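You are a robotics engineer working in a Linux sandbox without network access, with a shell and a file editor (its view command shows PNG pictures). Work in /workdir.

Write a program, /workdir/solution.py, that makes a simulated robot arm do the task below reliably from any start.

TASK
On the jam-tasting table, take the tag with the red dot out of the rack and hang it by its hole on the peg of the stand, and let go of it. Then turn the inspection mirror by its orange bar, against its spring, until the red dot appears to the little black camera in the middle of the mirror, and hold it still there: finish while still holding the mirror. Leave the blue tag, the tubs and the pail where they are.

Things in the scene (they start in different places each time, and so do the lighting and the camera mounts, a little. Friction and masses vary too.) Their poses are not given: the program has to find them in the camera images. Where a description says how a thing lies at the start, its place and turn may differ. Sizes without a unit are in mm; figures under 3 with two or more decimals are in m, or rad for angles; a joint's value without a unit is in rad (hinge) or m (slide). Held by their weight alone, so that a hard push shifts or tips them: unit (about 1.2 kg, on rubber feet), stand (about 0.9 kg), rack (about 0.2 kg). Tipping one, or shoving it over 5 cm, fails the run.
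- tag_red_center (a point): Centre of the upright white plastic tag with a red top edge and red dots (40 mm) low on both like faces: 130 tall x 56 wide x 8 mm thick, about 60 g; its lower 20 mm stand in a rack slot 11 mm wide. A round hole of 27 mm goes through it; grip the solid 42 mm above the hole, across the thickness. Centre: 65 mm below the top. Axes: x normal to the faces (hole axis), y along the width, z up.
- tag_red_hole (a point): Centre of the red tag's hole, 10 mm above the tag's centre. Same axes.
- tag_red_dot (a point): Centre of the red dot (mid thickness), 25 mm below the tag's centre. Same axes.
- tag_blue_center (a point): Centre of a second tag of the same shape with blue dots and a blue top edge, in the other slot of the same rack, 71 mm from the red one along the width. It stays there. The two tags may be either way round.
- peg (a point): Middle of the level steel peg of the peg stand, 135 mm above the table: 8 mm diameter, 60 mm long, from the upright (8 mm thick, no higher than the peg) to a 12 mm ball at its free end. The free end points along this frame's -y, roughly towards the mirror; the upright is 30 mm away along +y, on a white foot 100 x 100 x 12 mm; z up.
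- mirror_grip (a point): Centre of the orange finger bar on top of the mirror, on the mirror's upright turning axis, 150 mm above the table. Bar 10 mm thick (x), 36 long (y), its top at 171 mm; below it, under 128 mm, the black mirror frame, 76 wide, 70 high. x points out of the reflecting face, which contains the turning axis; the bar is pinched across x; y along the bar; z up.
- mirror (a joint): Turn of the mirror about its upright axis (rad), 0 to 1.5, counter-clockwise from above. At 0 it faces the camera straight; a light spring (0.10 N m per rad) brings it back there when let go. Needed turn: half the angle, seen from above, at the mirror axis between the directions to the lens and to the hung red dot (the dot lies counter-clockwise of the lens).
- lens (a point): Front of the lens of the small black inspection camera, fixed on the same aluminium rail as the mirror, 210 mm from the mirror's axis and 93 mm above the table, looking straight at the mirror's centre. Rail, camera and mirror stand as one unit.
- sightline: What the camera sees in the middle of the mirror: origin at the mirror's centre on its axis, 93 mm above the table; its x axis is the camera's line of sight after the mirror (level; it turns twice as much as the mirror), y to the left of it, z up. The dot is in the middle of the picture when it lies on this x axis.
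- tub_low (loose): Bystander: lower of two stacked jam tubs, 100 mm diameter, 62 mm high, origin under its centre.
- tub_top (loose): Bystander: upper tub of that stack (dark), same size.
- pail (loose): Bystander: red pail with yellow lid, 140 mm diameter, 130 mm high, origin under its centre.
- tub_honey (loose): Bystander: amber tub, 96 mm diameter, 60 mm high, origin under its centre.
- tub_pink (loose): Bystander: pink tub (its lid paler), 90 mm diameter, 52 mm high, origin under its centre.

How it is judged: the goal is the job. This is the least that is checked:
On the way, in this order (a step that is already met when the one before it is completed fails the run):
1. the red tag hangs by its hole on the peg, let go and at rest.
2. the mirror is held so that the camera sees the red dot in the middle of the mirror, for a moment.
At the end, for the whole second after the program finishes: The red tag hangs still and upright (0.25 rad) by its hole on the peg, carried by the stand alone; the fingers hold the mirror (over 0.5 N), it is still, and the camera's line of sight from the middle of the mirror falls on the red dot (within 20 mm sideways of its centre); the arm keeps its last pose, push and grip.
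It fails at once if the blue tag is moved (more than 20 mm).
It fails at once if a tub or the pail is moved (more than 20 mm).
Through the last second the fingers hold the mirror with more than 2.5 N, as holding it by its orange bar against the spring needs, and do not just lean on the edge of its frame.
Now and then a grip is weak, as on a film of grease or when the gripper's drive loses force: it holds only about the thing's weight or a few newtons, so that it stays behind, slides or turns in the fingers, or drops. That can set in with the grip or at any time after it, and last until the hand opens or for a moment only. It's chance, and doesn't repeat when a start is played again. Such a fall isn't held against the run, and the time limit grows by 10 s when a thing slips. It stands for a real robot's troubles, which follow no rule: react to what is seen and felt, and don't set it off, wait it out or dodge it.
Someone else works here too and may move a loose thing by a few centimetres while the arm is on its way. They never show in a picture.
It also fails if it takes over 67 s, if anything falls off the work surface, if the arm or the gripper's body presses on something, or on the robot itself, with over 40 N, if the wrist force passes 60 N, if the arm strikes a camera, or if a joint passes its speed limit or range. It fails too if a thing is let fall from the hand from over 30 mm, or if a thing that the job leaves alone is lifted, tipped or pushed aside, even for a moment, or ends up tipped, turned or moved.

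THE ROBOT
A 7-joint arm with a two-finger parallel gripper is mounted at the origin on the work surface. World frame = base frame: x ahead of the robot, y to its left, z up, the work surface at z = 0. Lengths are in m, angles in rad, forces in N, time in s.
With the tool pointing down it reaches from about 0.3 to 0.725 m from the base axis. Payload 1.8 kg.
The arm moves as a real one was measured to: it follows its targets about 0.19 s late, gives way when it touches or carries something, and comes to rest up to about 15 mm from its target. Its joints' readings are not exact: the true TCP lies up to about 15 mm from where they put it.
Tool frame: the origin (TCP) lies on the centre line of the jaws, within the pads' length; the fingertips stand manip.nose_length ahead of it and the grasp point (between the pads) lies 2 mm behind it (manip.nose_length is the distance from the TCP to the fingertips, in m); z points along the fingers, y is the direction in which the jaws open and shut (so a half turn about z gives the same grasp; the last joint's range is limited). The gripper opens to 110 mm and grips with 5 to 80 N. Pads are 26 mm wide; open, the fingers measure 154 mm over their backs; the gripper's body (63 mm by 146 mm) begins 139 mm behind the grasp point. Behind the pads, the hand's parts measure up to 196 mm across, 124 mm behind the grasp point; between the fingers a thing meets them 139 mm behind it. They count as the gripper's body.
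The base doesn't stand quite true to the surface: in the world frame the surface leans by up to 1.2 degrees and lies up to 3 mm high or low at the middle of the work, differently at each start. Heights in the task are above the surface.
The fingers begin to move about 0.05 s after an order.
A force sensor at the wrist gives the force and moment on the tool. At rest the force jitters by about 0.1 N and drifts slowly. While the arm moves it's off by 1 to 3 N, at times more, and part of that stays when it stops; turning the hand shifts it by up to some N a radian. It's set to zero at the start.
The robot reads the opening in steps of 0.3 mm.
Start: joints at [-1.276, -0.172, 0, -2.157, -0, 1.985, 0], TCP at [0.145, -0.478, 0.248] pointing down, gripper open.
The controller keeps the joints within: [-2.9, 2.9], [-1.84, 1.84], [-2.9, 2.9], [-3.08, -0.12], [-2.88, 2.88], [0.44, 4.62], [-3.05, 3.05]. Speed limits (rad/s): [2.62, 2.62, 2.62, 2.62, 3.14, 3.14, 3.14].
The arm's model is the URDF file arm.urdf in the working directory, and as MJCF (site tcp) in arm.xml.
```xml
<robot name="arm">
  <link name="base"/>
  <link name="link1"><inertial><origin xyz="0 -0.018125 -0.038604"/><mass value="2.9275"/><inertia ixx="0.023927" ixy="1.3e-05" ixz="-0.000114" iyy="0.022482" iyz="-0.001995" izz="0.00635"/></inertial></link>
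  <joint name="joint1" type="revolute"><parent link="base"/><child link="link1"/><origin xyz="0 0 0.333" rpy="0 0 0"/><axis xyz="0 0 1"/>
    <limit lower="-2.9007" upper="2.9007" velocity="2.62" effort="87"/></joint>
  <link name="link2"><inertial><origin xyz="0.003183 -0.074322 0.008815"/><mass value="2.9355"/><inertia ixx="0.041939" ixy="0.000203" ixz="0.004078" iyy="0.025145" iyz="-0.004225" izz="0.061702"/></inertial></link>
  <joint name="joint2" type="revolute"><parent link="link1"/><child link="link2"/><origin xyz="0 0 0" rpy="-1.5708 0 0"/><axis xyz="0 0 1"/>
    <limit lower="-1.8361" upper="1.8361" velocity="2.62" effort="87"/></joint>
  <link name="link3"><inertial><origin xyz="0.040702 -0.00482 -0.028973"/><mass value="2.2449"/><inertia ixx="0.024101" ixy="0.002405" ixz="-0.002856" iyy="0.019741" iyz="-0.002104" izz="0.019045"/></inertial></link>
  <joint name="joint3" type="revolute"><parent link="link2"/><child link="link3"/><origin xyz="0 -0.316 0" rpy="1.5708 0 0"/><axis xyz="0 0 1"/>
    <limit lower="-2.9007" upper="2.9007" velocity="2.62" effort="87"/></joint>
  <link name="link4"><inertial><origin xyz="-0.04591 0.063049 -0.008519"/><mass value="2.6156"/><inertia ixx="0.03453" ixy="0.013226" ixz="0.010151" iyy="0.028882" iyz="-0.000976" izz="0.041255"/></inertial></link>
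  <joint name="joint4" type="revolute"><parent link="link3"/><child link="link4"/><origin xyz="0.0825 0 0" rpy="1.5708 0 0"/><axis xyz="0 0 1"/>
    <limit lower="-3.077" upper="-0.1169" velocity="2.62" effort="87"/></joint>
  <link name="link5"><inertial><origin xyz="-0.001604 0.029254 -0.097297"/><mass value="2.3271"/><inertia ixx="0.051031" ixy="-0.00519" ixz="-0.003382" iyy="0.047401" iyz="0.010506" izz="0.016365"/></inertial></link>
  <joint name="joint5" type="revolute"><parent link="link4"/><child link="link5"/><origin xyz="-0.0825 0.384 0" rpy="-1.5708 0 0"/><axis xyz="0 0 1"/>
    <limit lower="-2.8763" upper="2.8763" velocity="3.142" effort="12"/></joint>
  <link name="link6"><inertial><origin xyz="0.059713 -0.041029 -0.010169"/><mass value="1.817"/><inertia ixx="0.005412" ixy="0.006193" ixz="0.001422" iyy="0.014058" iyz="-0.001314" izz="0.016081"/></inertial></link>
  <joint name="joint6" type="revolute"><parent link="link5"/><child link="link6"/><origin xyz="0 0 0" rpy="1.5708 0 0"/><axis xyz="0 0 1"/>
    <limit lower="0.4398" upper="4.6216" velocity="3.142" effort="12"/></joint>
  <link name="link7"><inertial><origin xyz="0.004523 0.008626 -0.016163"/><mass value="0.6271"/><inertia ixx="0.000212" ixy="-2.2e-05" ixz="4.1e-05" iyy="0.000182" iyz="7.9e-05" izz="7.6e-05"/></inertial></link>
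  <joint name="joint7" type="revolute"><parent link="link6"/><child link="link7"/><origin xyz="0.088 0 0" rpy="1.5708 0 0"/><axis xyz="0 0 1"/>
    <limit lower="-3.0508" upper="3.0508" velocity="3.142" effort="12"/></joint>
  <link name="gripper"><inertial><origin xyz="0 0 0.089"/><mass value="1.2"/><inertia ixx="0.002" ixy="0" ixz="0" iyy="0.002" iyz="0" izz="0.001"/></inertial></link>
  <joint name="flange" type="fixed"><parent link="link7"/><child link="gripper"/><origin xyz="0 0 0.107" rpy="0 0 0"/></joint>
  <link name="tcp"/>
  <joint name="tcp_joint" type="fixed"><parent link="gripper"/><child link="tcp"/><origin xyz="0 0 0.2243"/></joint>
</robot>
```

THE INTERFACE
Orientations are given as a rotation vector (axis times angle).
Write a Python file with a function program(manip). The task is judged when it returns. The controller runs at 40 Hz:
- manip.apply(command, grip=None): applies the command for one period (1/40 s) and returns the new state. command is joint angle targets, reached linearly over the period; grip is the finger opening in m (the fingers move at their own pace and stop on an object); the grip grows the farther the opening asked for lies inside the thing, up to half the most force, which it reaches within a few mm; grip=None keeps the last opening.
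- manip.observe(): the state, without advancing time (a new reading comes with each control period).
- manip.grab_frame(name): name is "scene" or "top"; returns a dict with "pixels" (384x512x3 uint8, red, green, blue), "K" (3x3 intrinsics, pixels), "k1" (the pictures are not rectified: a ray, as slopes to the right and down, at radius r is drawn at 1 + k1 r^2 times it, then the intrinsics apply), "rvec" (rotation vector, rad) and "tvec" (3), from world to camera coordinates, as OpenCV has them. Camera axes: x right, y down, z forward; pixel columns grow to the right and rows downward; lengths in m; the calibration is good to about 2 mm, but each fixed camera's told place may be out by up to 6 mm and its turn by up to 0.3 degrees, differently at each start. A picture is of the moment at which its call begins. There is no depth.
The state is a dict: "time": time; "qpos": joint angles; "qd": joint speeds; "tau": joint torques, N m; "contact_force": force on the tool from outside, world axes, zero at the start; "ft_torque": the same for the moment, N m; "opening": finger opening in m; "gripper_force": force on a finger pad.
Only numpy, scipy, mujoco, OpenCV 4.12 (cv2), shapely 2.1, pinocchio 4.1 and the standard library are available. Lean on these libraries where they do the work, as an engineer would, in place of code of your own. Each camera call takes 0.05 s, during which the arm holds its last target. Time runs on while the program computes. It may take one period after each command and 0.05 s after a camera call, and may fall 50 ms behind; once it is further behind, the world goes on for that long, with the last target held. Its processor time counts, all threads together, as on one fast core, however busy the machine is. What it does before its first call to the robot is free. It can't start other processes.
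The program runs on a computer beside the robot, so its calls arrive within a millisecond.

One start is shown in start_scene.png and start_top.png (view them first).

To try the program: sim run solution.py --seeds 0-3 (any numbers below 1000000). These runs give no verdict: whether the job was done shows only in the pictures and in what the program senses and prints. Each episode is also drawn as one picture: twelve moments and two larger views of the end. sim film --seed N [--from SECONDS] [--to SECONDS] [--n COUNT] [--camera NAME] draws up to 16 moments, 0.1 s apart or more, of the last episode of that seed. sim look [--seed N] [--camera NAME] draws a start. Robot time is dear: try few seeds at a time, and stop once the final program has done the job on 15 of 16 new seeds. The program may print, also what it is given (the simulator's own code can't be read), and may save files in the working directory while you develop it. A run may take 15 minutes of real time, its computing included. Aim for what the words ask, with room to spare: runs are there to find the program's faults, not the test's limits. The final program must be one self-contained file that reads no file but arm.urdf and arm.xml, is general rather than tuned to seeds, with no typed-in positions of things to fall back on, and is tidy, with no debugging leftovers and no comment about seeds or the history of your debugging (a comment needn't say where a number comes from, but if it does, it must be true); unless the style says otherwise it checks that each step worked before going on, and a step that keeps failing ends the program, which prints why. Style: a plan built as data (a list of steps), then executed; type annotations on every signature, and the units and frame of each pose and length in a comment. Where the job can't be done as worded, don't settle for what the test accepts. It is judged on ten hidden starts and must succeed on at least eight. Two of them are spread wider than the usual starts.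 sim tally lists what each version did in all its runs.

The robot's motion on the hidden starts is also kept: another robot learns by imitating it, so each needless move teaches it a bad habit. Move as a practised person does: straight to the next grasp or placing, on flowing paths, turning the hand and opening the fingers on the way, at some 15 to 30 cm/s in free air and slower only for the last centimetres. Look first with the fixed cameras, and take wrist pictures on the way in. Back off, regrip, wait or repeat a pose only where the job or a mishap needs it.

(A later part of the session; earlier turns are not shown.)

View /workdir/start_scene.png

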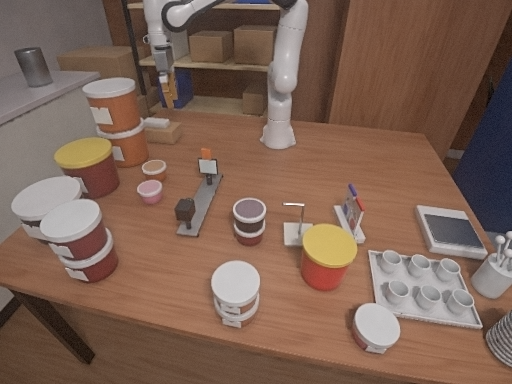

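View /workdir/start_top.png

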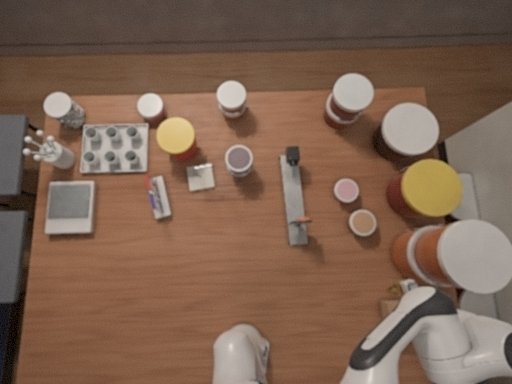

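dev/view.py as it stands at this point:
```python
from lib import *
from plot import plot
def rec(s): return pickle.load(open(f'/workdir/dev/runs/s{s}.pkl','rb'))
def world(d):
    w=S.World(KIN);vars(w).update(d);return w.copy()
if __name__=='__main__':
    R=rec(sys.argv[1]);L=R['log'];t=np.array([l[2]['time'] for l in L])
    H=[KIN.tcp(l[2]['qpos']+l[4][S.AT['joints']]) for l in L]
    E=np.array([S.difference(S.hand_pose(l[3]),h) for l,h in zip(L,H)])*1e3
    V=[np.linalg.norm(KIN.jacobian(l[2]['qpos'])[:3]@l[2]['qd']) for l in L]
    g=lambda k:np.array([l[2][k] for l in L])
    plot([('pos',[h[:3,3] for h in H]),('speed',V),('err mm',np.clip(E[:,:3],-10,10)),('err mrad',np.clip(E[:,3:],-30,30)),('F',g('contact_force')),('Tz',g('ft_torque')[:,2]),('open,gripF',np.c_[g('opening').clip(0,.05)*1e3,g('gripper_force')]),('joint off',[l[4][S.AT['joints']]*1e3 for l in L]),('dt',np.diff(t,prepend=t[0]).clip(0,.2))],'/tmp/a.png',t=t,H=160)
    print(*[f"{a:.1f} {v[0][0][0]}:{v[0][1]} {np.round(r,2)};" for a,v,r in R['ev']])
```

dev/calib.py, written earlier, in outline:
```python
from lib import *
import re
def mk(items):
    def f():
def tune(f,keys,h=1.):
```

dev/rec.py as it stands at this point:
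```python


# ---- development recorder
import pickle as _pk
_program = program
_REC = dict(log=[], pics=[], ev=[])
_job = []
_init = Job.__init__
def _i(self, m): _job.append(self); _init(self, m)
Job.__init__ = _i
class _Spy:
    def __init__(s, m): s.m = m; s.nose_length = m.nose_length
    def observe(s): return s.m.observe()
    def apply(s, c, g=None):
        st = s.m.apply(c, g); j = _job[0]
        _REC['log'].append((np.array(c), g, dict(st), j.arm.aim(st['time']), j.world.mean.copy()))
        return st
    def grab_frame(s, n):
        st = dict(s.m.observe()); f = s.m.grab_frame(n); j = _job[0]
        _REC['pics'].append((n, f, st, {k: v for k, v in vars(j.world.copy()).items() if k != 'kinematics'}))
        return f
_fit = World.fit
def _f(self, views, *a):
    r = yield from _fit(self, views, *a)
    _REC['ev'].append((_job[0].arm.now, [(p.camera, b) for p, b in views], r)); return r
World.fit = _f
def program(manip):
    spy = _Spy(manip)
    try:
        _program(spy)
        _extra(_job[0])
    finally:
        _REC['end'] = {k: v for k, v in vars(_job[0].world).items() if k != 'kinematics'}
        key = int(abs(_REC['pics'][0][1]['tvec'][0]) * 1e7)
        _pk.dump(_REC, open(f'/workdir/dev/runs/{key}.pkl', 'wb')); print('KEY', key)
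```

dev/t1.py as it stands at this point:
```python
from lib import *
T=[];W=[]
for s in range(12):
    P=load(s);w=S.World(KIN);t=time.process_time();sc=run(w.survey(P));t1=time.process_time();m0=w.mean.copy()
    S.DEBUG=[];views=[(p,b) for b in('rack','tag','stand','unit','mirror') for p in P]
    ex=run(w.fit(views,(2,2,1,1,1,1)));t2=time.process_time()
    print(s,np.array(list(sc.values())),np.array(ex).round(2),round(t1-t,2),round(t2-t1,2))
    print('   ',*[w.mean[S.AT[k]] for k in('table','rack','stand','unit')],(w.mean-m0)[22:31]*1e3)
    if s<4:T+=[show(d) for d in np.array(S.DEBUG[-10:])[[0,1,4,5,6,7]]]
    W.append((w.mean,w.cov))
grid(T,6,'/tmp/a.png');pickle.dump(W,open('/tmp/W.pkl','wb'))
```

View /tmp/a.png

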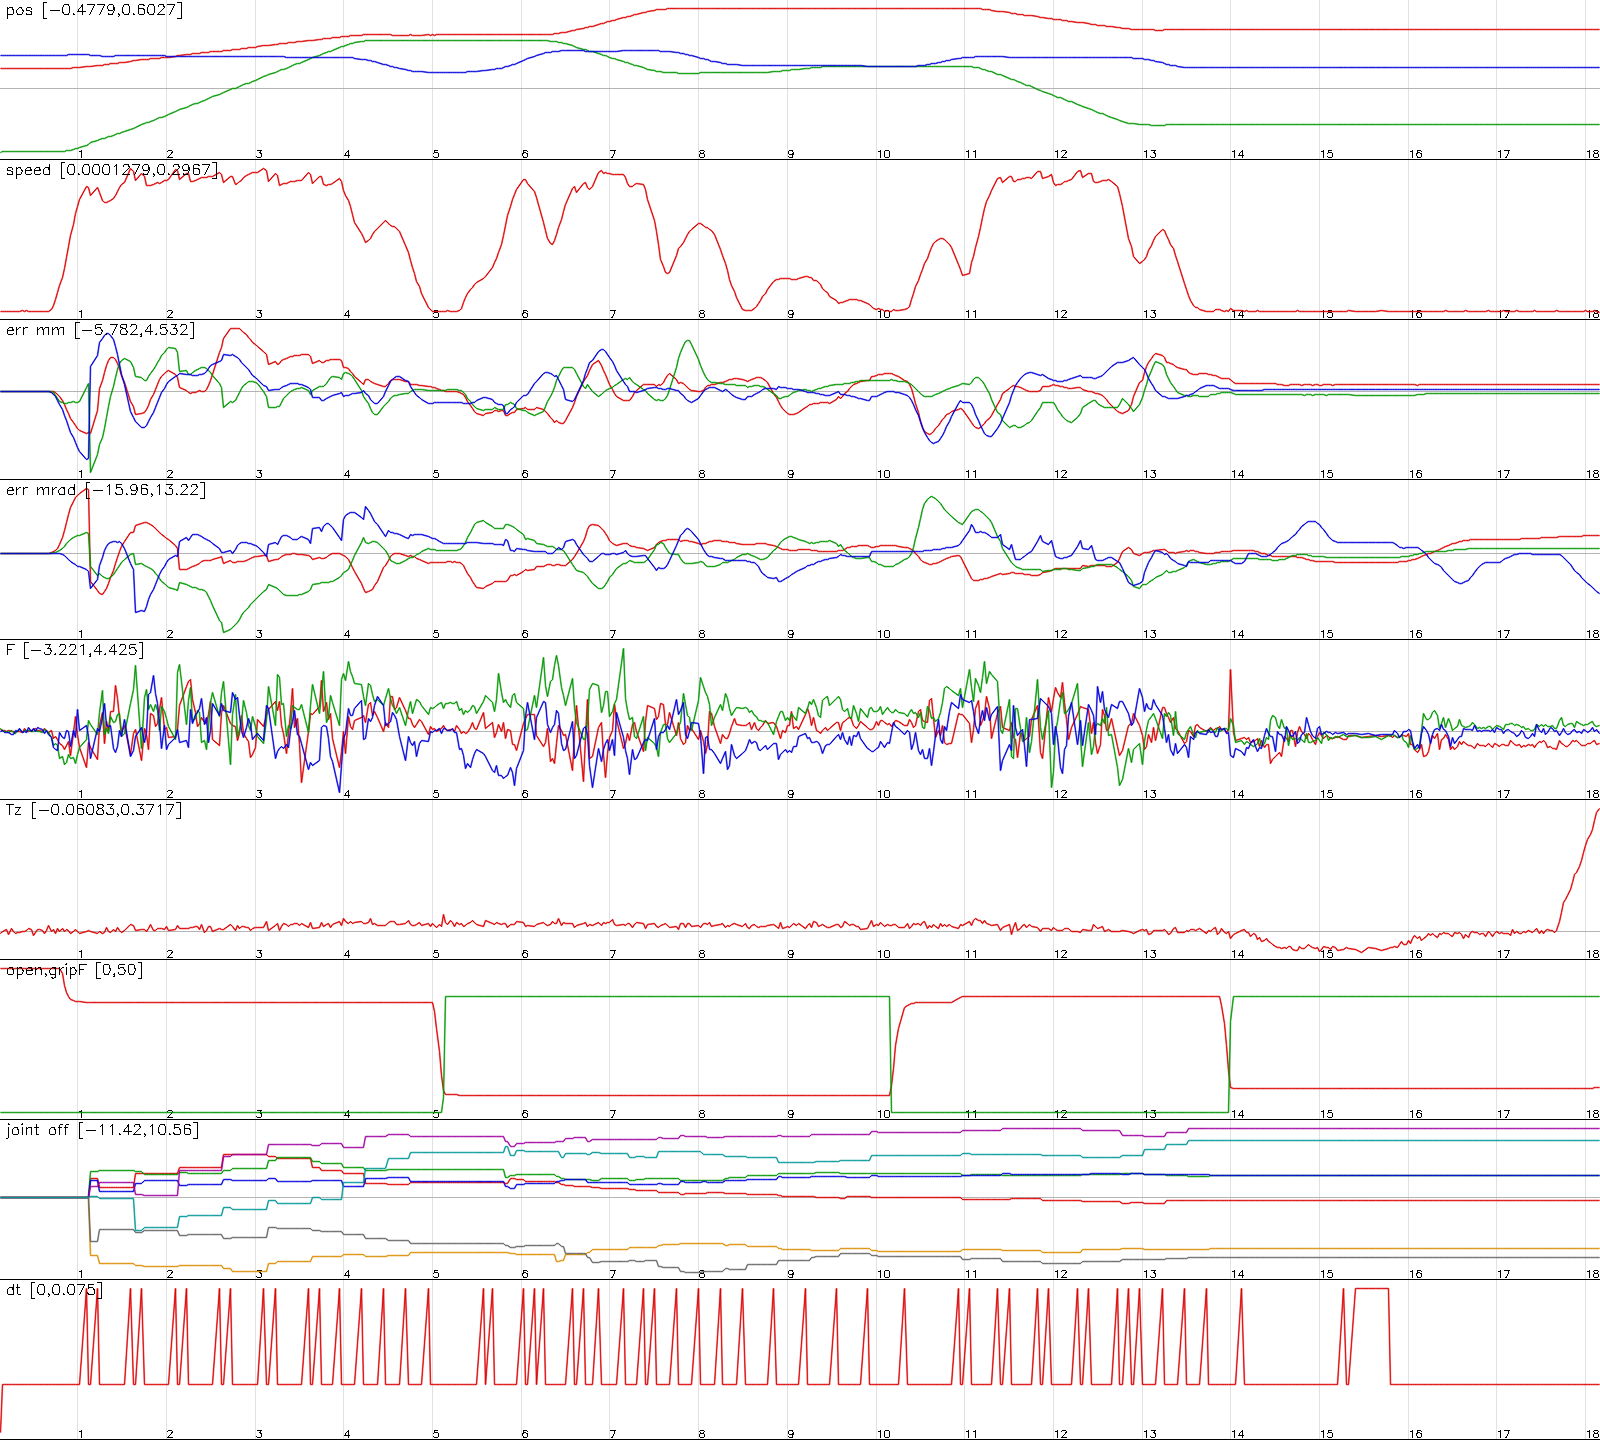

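```bash
cd /workdir; cat > dev/strip.py <<'E'
from view import *
# strip.py seed body cam t0 t1 : overlay of the estimate that followed each picture
def strip(s,body,cam,t0,t1,n=12,size=300):
    R=rec(s);P=R['pics'];T=[]
    idx=[i for i,p in enumerate(P) if p[0]==cam and t0<=p[2]['time']<=t1]
    idx=[idx[k] for k in np.unique(np.linspace(0,len(idx)-1,n).round().astype(int))]
    for i in idx:
        w=world(P[i+1][3] if i+1<len(P) else R['end']);p=pic(cam,P[i][1],P[i][2]);S.DEBUG=[];m=w.match(p,body)
        if m:
            im=show(S.DEBUG[-1],size);cv2.putText(im,f"s{s} {P[i][2]['time']:.1f} {m.explained:.2f}",(3,14),0,.5,(0,255,255));T.append(im)
    return T
if __name__=='__main__':
    a=sys.argv;grid(strip(a[1],a[2],a[3],float(a[4]),float(a[5]),int(a[6])),6,'/tmp/a.png')
E
python - <<'E'
import sys;sys.path.insert(0,'dev')
from strip import *
T=[]
for s in(1,2,3,4):
    T+=strip(s,'tag','scene',7,17,6)
    R=rec(s);w=world(R['end']);o=[]
    for n,f,st,_ in R['pics']:
        if st['time']>=R['t_done'] and n=='scene':
            v=w.copy();v.loosen('tag',(.001,.001,.0003,.05,.05,.05));run(v.fit([(pic(n,f,st),'tag')],(1,1,1)));o.append((v.mean[S.AT['tag']]*1e3).round(1))
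    print(s,*o)
grid(T,6,'/tmp/a.png')
E
```

View /tmp/a.png

```text
1 [ -0.9  -0.4  -0.1 -30.8  -5.6  12.1] [ -1.3  -0.4  -0.1 -32.5  -1.9  28.4] [ -1.2  -0.4  -0.1 -34.4  -2.5  25.4]
2 [ -0.6  -0.4  -0.   11.6 -10.2  13.5] [ -0.6  -0.5   0.    4.7 -10.5  11. ] [-0.8 -0.5  0.1 -6.4 -4.4  8.7]
3 [ 2.3 -0.5 -0.7 74.8 -2.   8.3] [ 2.2 -0.6 -0.7 71.4  1.4 13.1] [ 2.2 -0.7 -0.7 60.5  2.1 11. ]
4 [  4.1   0.6  -0.5 -37.4  -3.7  43.9] [  3.9   0.4  -0.5 -39.5   6.6  60.4] [ 3.6 -1.3 -1.  -8.4 22.3 53.7]
```

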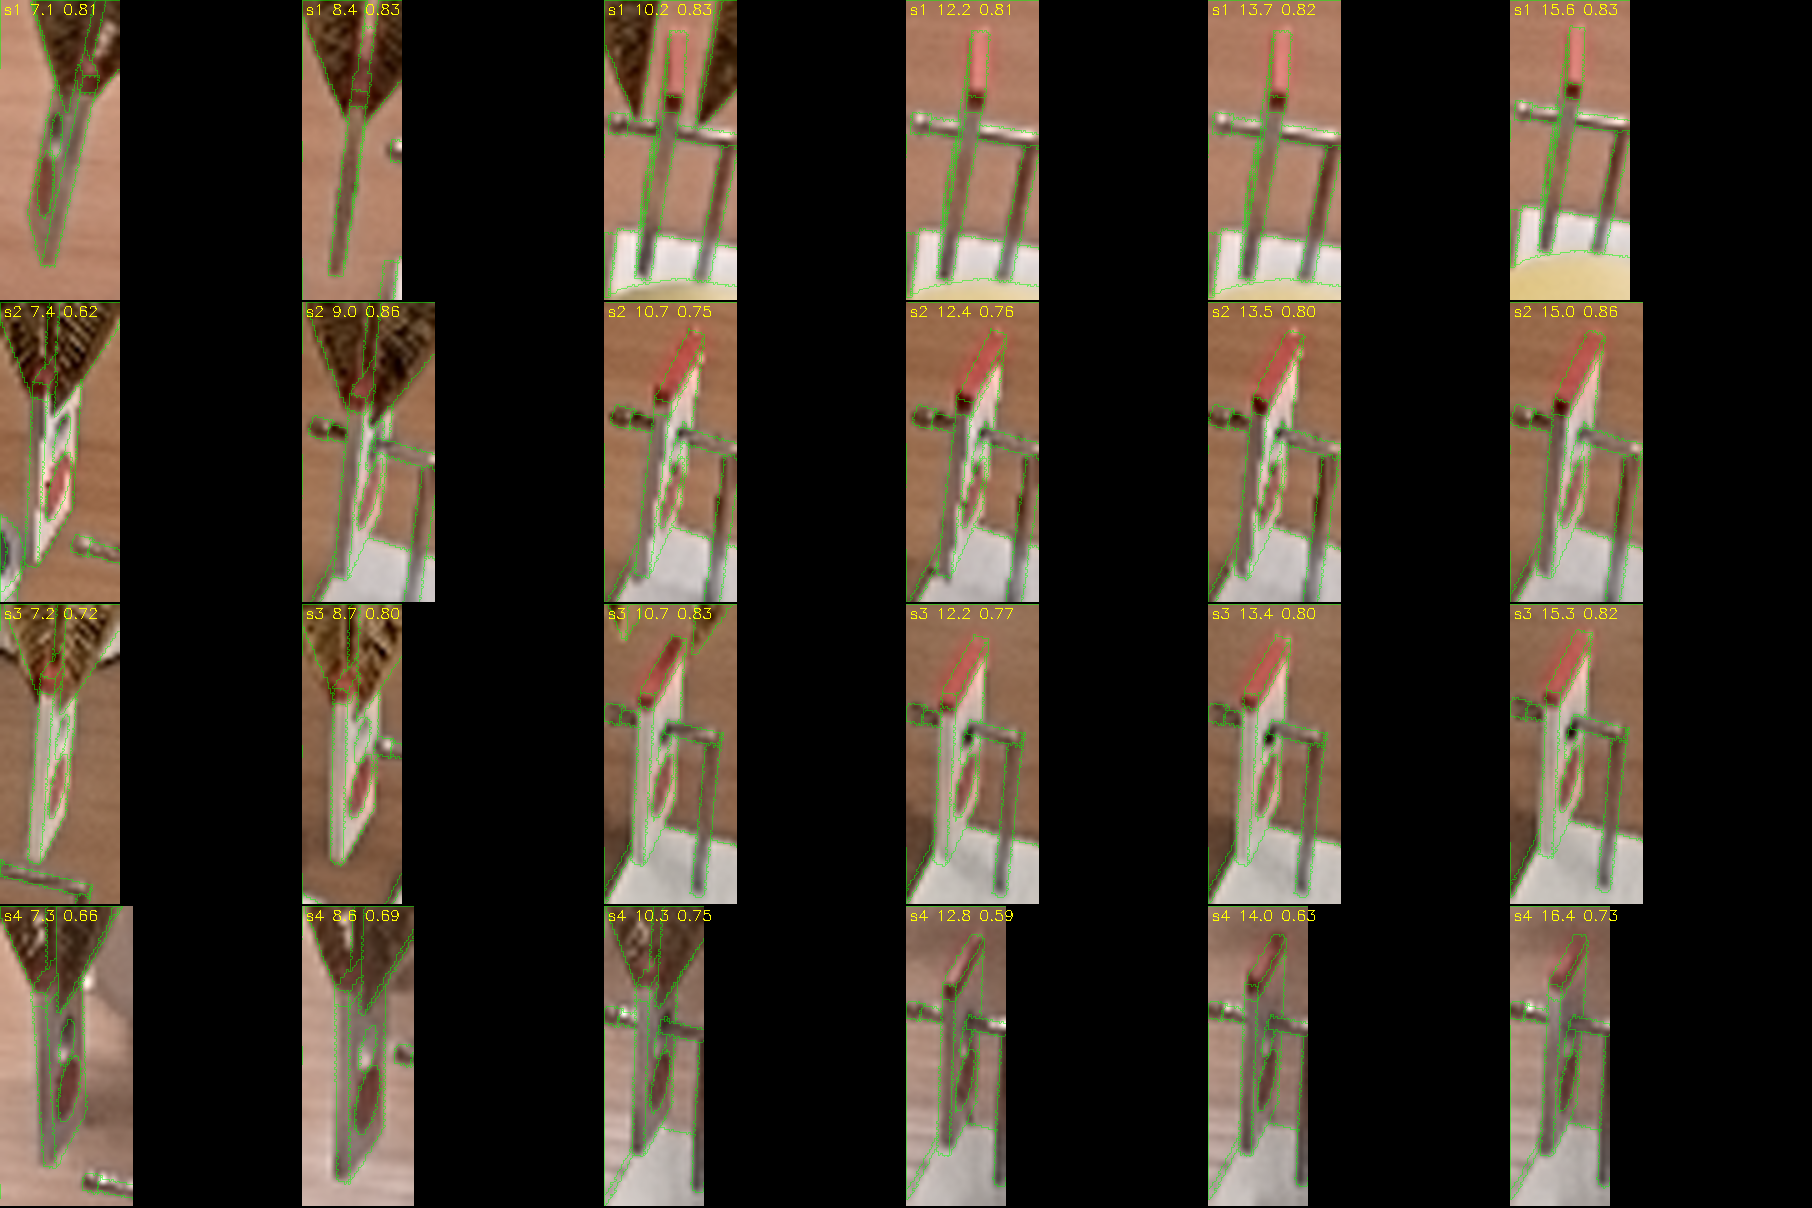

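```bash
cd /workdir; cat > dev/swing.py <<'E'
from view import *
def swing(s):
    R=rec(s);w=world(R['end']);rel=max(l[2]['time'] for l in R['log'] if l[4] is not None and l[2]['gripper_force']>20 and abs(l[2]['opening']-.01)>.0012)
    P=[(st['time'],pic(n,f,st)) for n,f,st,_ in R['pics'] if n=='scene' and st['time']>rel];o=[]
    ref=P[-1][1];uv=ref.project(S.carry(w.camera(ref,'scene')@w.pose('tag'),S.SOLIDS['tag'][0].corners));a=uv.min(0).astype(int)-2;b=uv.max(0).astype(int)+3
    cut=lambda p:p.pixels[a[1]:b[1],a[0]:b[0]].astype(np.float32)@np.float32([.3,.59,.11])
    T=[]
    for t,p in P:
        v=w.copy();v.cov[:]=np.eye(len(v.mean))*1e-12;v.loosen('tag',(1e-4,1e-4,1e-4,.1,.1,.1));run(v.fit([(p,'tag')],(1,1,1)));o.append((round(t-rel,1),*(v.mean[S.AT['tag']][3:5]*1e3).round().astype(int).tolist()))
        d=cut(p)-cut(ref);d-=cv2.GaussianBlur(d,(0,0),3);im=np.zeros((200,110),np.uint8);z=cv2.resize(np.clip(128+d*6,0,255).astype(np.uint8),None,fx=4,fy=4,interpolation=0)[:200,:108];im[:z.shape[0],:z.shape[1]]=z;cv2.putText(im,f'{t-rel:.1f}',(2,195),0,.5,255);T.append(im)
    print(s,o);T=T[-17:];return T+[T[0]*0]*(17-len(T))
grid(sum([swing(s) for s in sys.argv[1:]],[]),17,'/tmp/a.png')
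E
python dev/swing.py 0 1 2 3 4
cat > dev/pool.py <<'E'
from calib import *
from view import rec,world
seeds=sys.argv[2:];runs=[]
for s in seeds:
    R=rec(s);P=R['pics'];w0=world(P[2][3]);V=[];last=dict(scene=-1,top=-1)
    for n,f,st,wd in P[2:]:
        if st['time']>1.7 and st['time']-last[n]>.6 and st['time']<R.get('t_done',14):
            last[n]=st['time'];V.append((pic(n,f,st),'hand' if n=='scene' else 'wrist',st))
    runs.append((R,w0,V))
def fit():
    out=[]
    for R,w0,V in runs:
        w=w0.copy();w.known={'hand','wrist'};w.reset('joints',JM,[.007]*7);run(w.fit([v[:2] for v in V],(2,2,1,1,1,1)));out.append(w)
    return out
JM=np.array([-4,7,7,-5,10,-11,7])*1e-3
for it in range(int(sys.argv[1])):
    W=fit();J=np.array([w.mean[15:22] for w in W]);JM=J.mean(0)
    f=mk([(w,p,b) for w,(R,_,V) in zip(W,runs) for p,b,_ in V if b=='wrist']);tune(f,['capr','capx','capy'],1);tune(f,['capz','capt'],2)
    if it%2==0:tune(mk([(w,p,b) for w,(R,_,V) in zip(W,runs) for p,b,_ in V[::3] if b=='hand']),['hx','hy','hz0','hz1','fx','f0','fw','fmw','ft','k0','k1','kz0','kz1','kx'],.7)
W=fit()
for w in W:print((w.mean[:22]*1e3).round(1))
print((np.mean([w.mean[:22] for w in W],0)*1e3).round(1))
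# residual of each view against the joint-offset model, and against speed
E=[];X=[]
for w,(R,_,V) in zip(W,runs):
    for p,b,st in V:
        m=w.match(p,b);v=KIN.jacobian(p.joints)[:3]@st['qd'];d=np.linalg.solve(m.weight[:2,:2],m.pull[:2]);E.append(np.r_[b=='hand',d*1e3,(w.camera(p,p.camera)[:3,:3]@v)[:2]])
E=np.array(E)
for k in(1,0):
    e=E[E[:,0]==k];print(k,e[:,1:3].mean(0),e[:,1:3].std(0),'ms vs speed',np.polyfit(e[:,3],e[:,1],1)[0])
json.dump(S.DIM,open('/tmp/dim.json','w'))
E
time OMP_NUM_THREADS=1 python dev/pool.py 4 0 1 2 3 4
```

View /tmp/a.png

```text
capr 34.38 (66); capx 1.12 (37); capy -0.1 (42); 
capz -404.35 (35); capt 12.45 (34); 
hx 24.09 (23); hy 72.34 (35); hz0 -212.26 (21); hz1 -142.45 (30); fx 12.73 (28); f0 -104.52 (4); fw 40.34 (6); fmw 30.68 (5); ft 2.69 (8); k0 11.96 (4); k1 41.98 (18); kz0 -126.78 (12); kz1 -102.82 (11); kx 13.89 (17); 
capr 34.41 (71); capx 0.78 (53); capy -0.15 (41); 
capz -403.76 (27); capt 12.13 (31); 
capr 34.37 (77); capx 0.57 (59); capy -0.23 (45); 
capz -403.14 (25); capt 11.85 (34); 
hx 24.17 (24); hy 72.33 (35); hz0 -212.16 (21); hz1 -142.4 (30); fx 12.79 (26); f0 -104.34 (4); fw 40.34 (7); fmw 30.82 (5); ft 3.04 (5); k0 12.08 (4); k1 41.97 (18); kz0 -126.45 (9); kz1 -102.72 (12); kx 13.87 (20); 
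capr 34.29 (81); capx 0.53 (66); capy -0.34 (48); 
capz -402.8 (26); capt 11.37 (25); 
[  0.5  -6.7  -0.4   1.3   0.3  -1.8  -2.3  -3.7  -1.8  -2.1   2.    1.    3.8  12.1  -2.5  -3.8  11.2   5.9   3.7  13.6 -18.2   9.4]
[ -1.8   1.7   2.6  -1.2   1.   -1.4  -4.7   3.7   2.2  -2.7  -2.5   0.2   0.6  -0.9   8.3  -2.4  10.    6.4   1.4  11.8 -18.2   9.6]
[ -0.2  -0.7   7.3  -0.4   3.3  -2.6  -0.7  -3.3  -5.4  -2.    2.5  -1.6   0.7  15.4  -5.   -7.3  13.5  13.2   5.6  12.6 -19.   10.3]
[ -0.8   1.    3.7   1.4  -1.2   0.7   2.4   1.5  -4.9  -2.4   3.4  -1.7  -1.8   4.  -22.   -5.8  11.9  14.    5.6  14.9 -26.1  12.2]
[  0.9  -7.3   4.    0.6   0.6  -1.7  -0.5   3.5   1.9  -4.1   0.8   0.7   2.1  -4.2  13.   -5.4  13.9   7.7   2.7   7.5 -11.    1.9]
[ -0.3  -2.4   3.4   0.3   0.8  -1.3  -1.2   0.3  -1.6  -2.7   1.2  -0.3   1.1   5.3  -1.6  -4.9  12.1   9.5   3.8  12.1 -18.5   8.7]
1 [0.114 0.002] [0.315 0.25 ] ms vs speed 0.5278253244418104
0 [-0.042 -0.25 ] [0.627 0.617] ms vs speed 0.5623899933031008
Traceback (most recent call last):
  File "/workdir/dev/swing.py", line 12, in <module>
    grid(sum([swing(s) for s in sys.argv[1:]],[]),17,'/tmp/a.png')
              ~~~~~^^^
  File "/workdir/dev/swing.py", line 5, in swing
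    ref=P[-1][1];uv=ref.project(S.carry(w.camera(ref,'scene')@w.pose('tag'),S.SOLIDS['tag'][0].corners));a=uv.min(0).astype(int)-2;b=uv.max(0).astype(int)+3
        ~^^^^
IndexError: list index out of range

real	0m26.590s
user	0m26.457s
sys	0m0.124s
```

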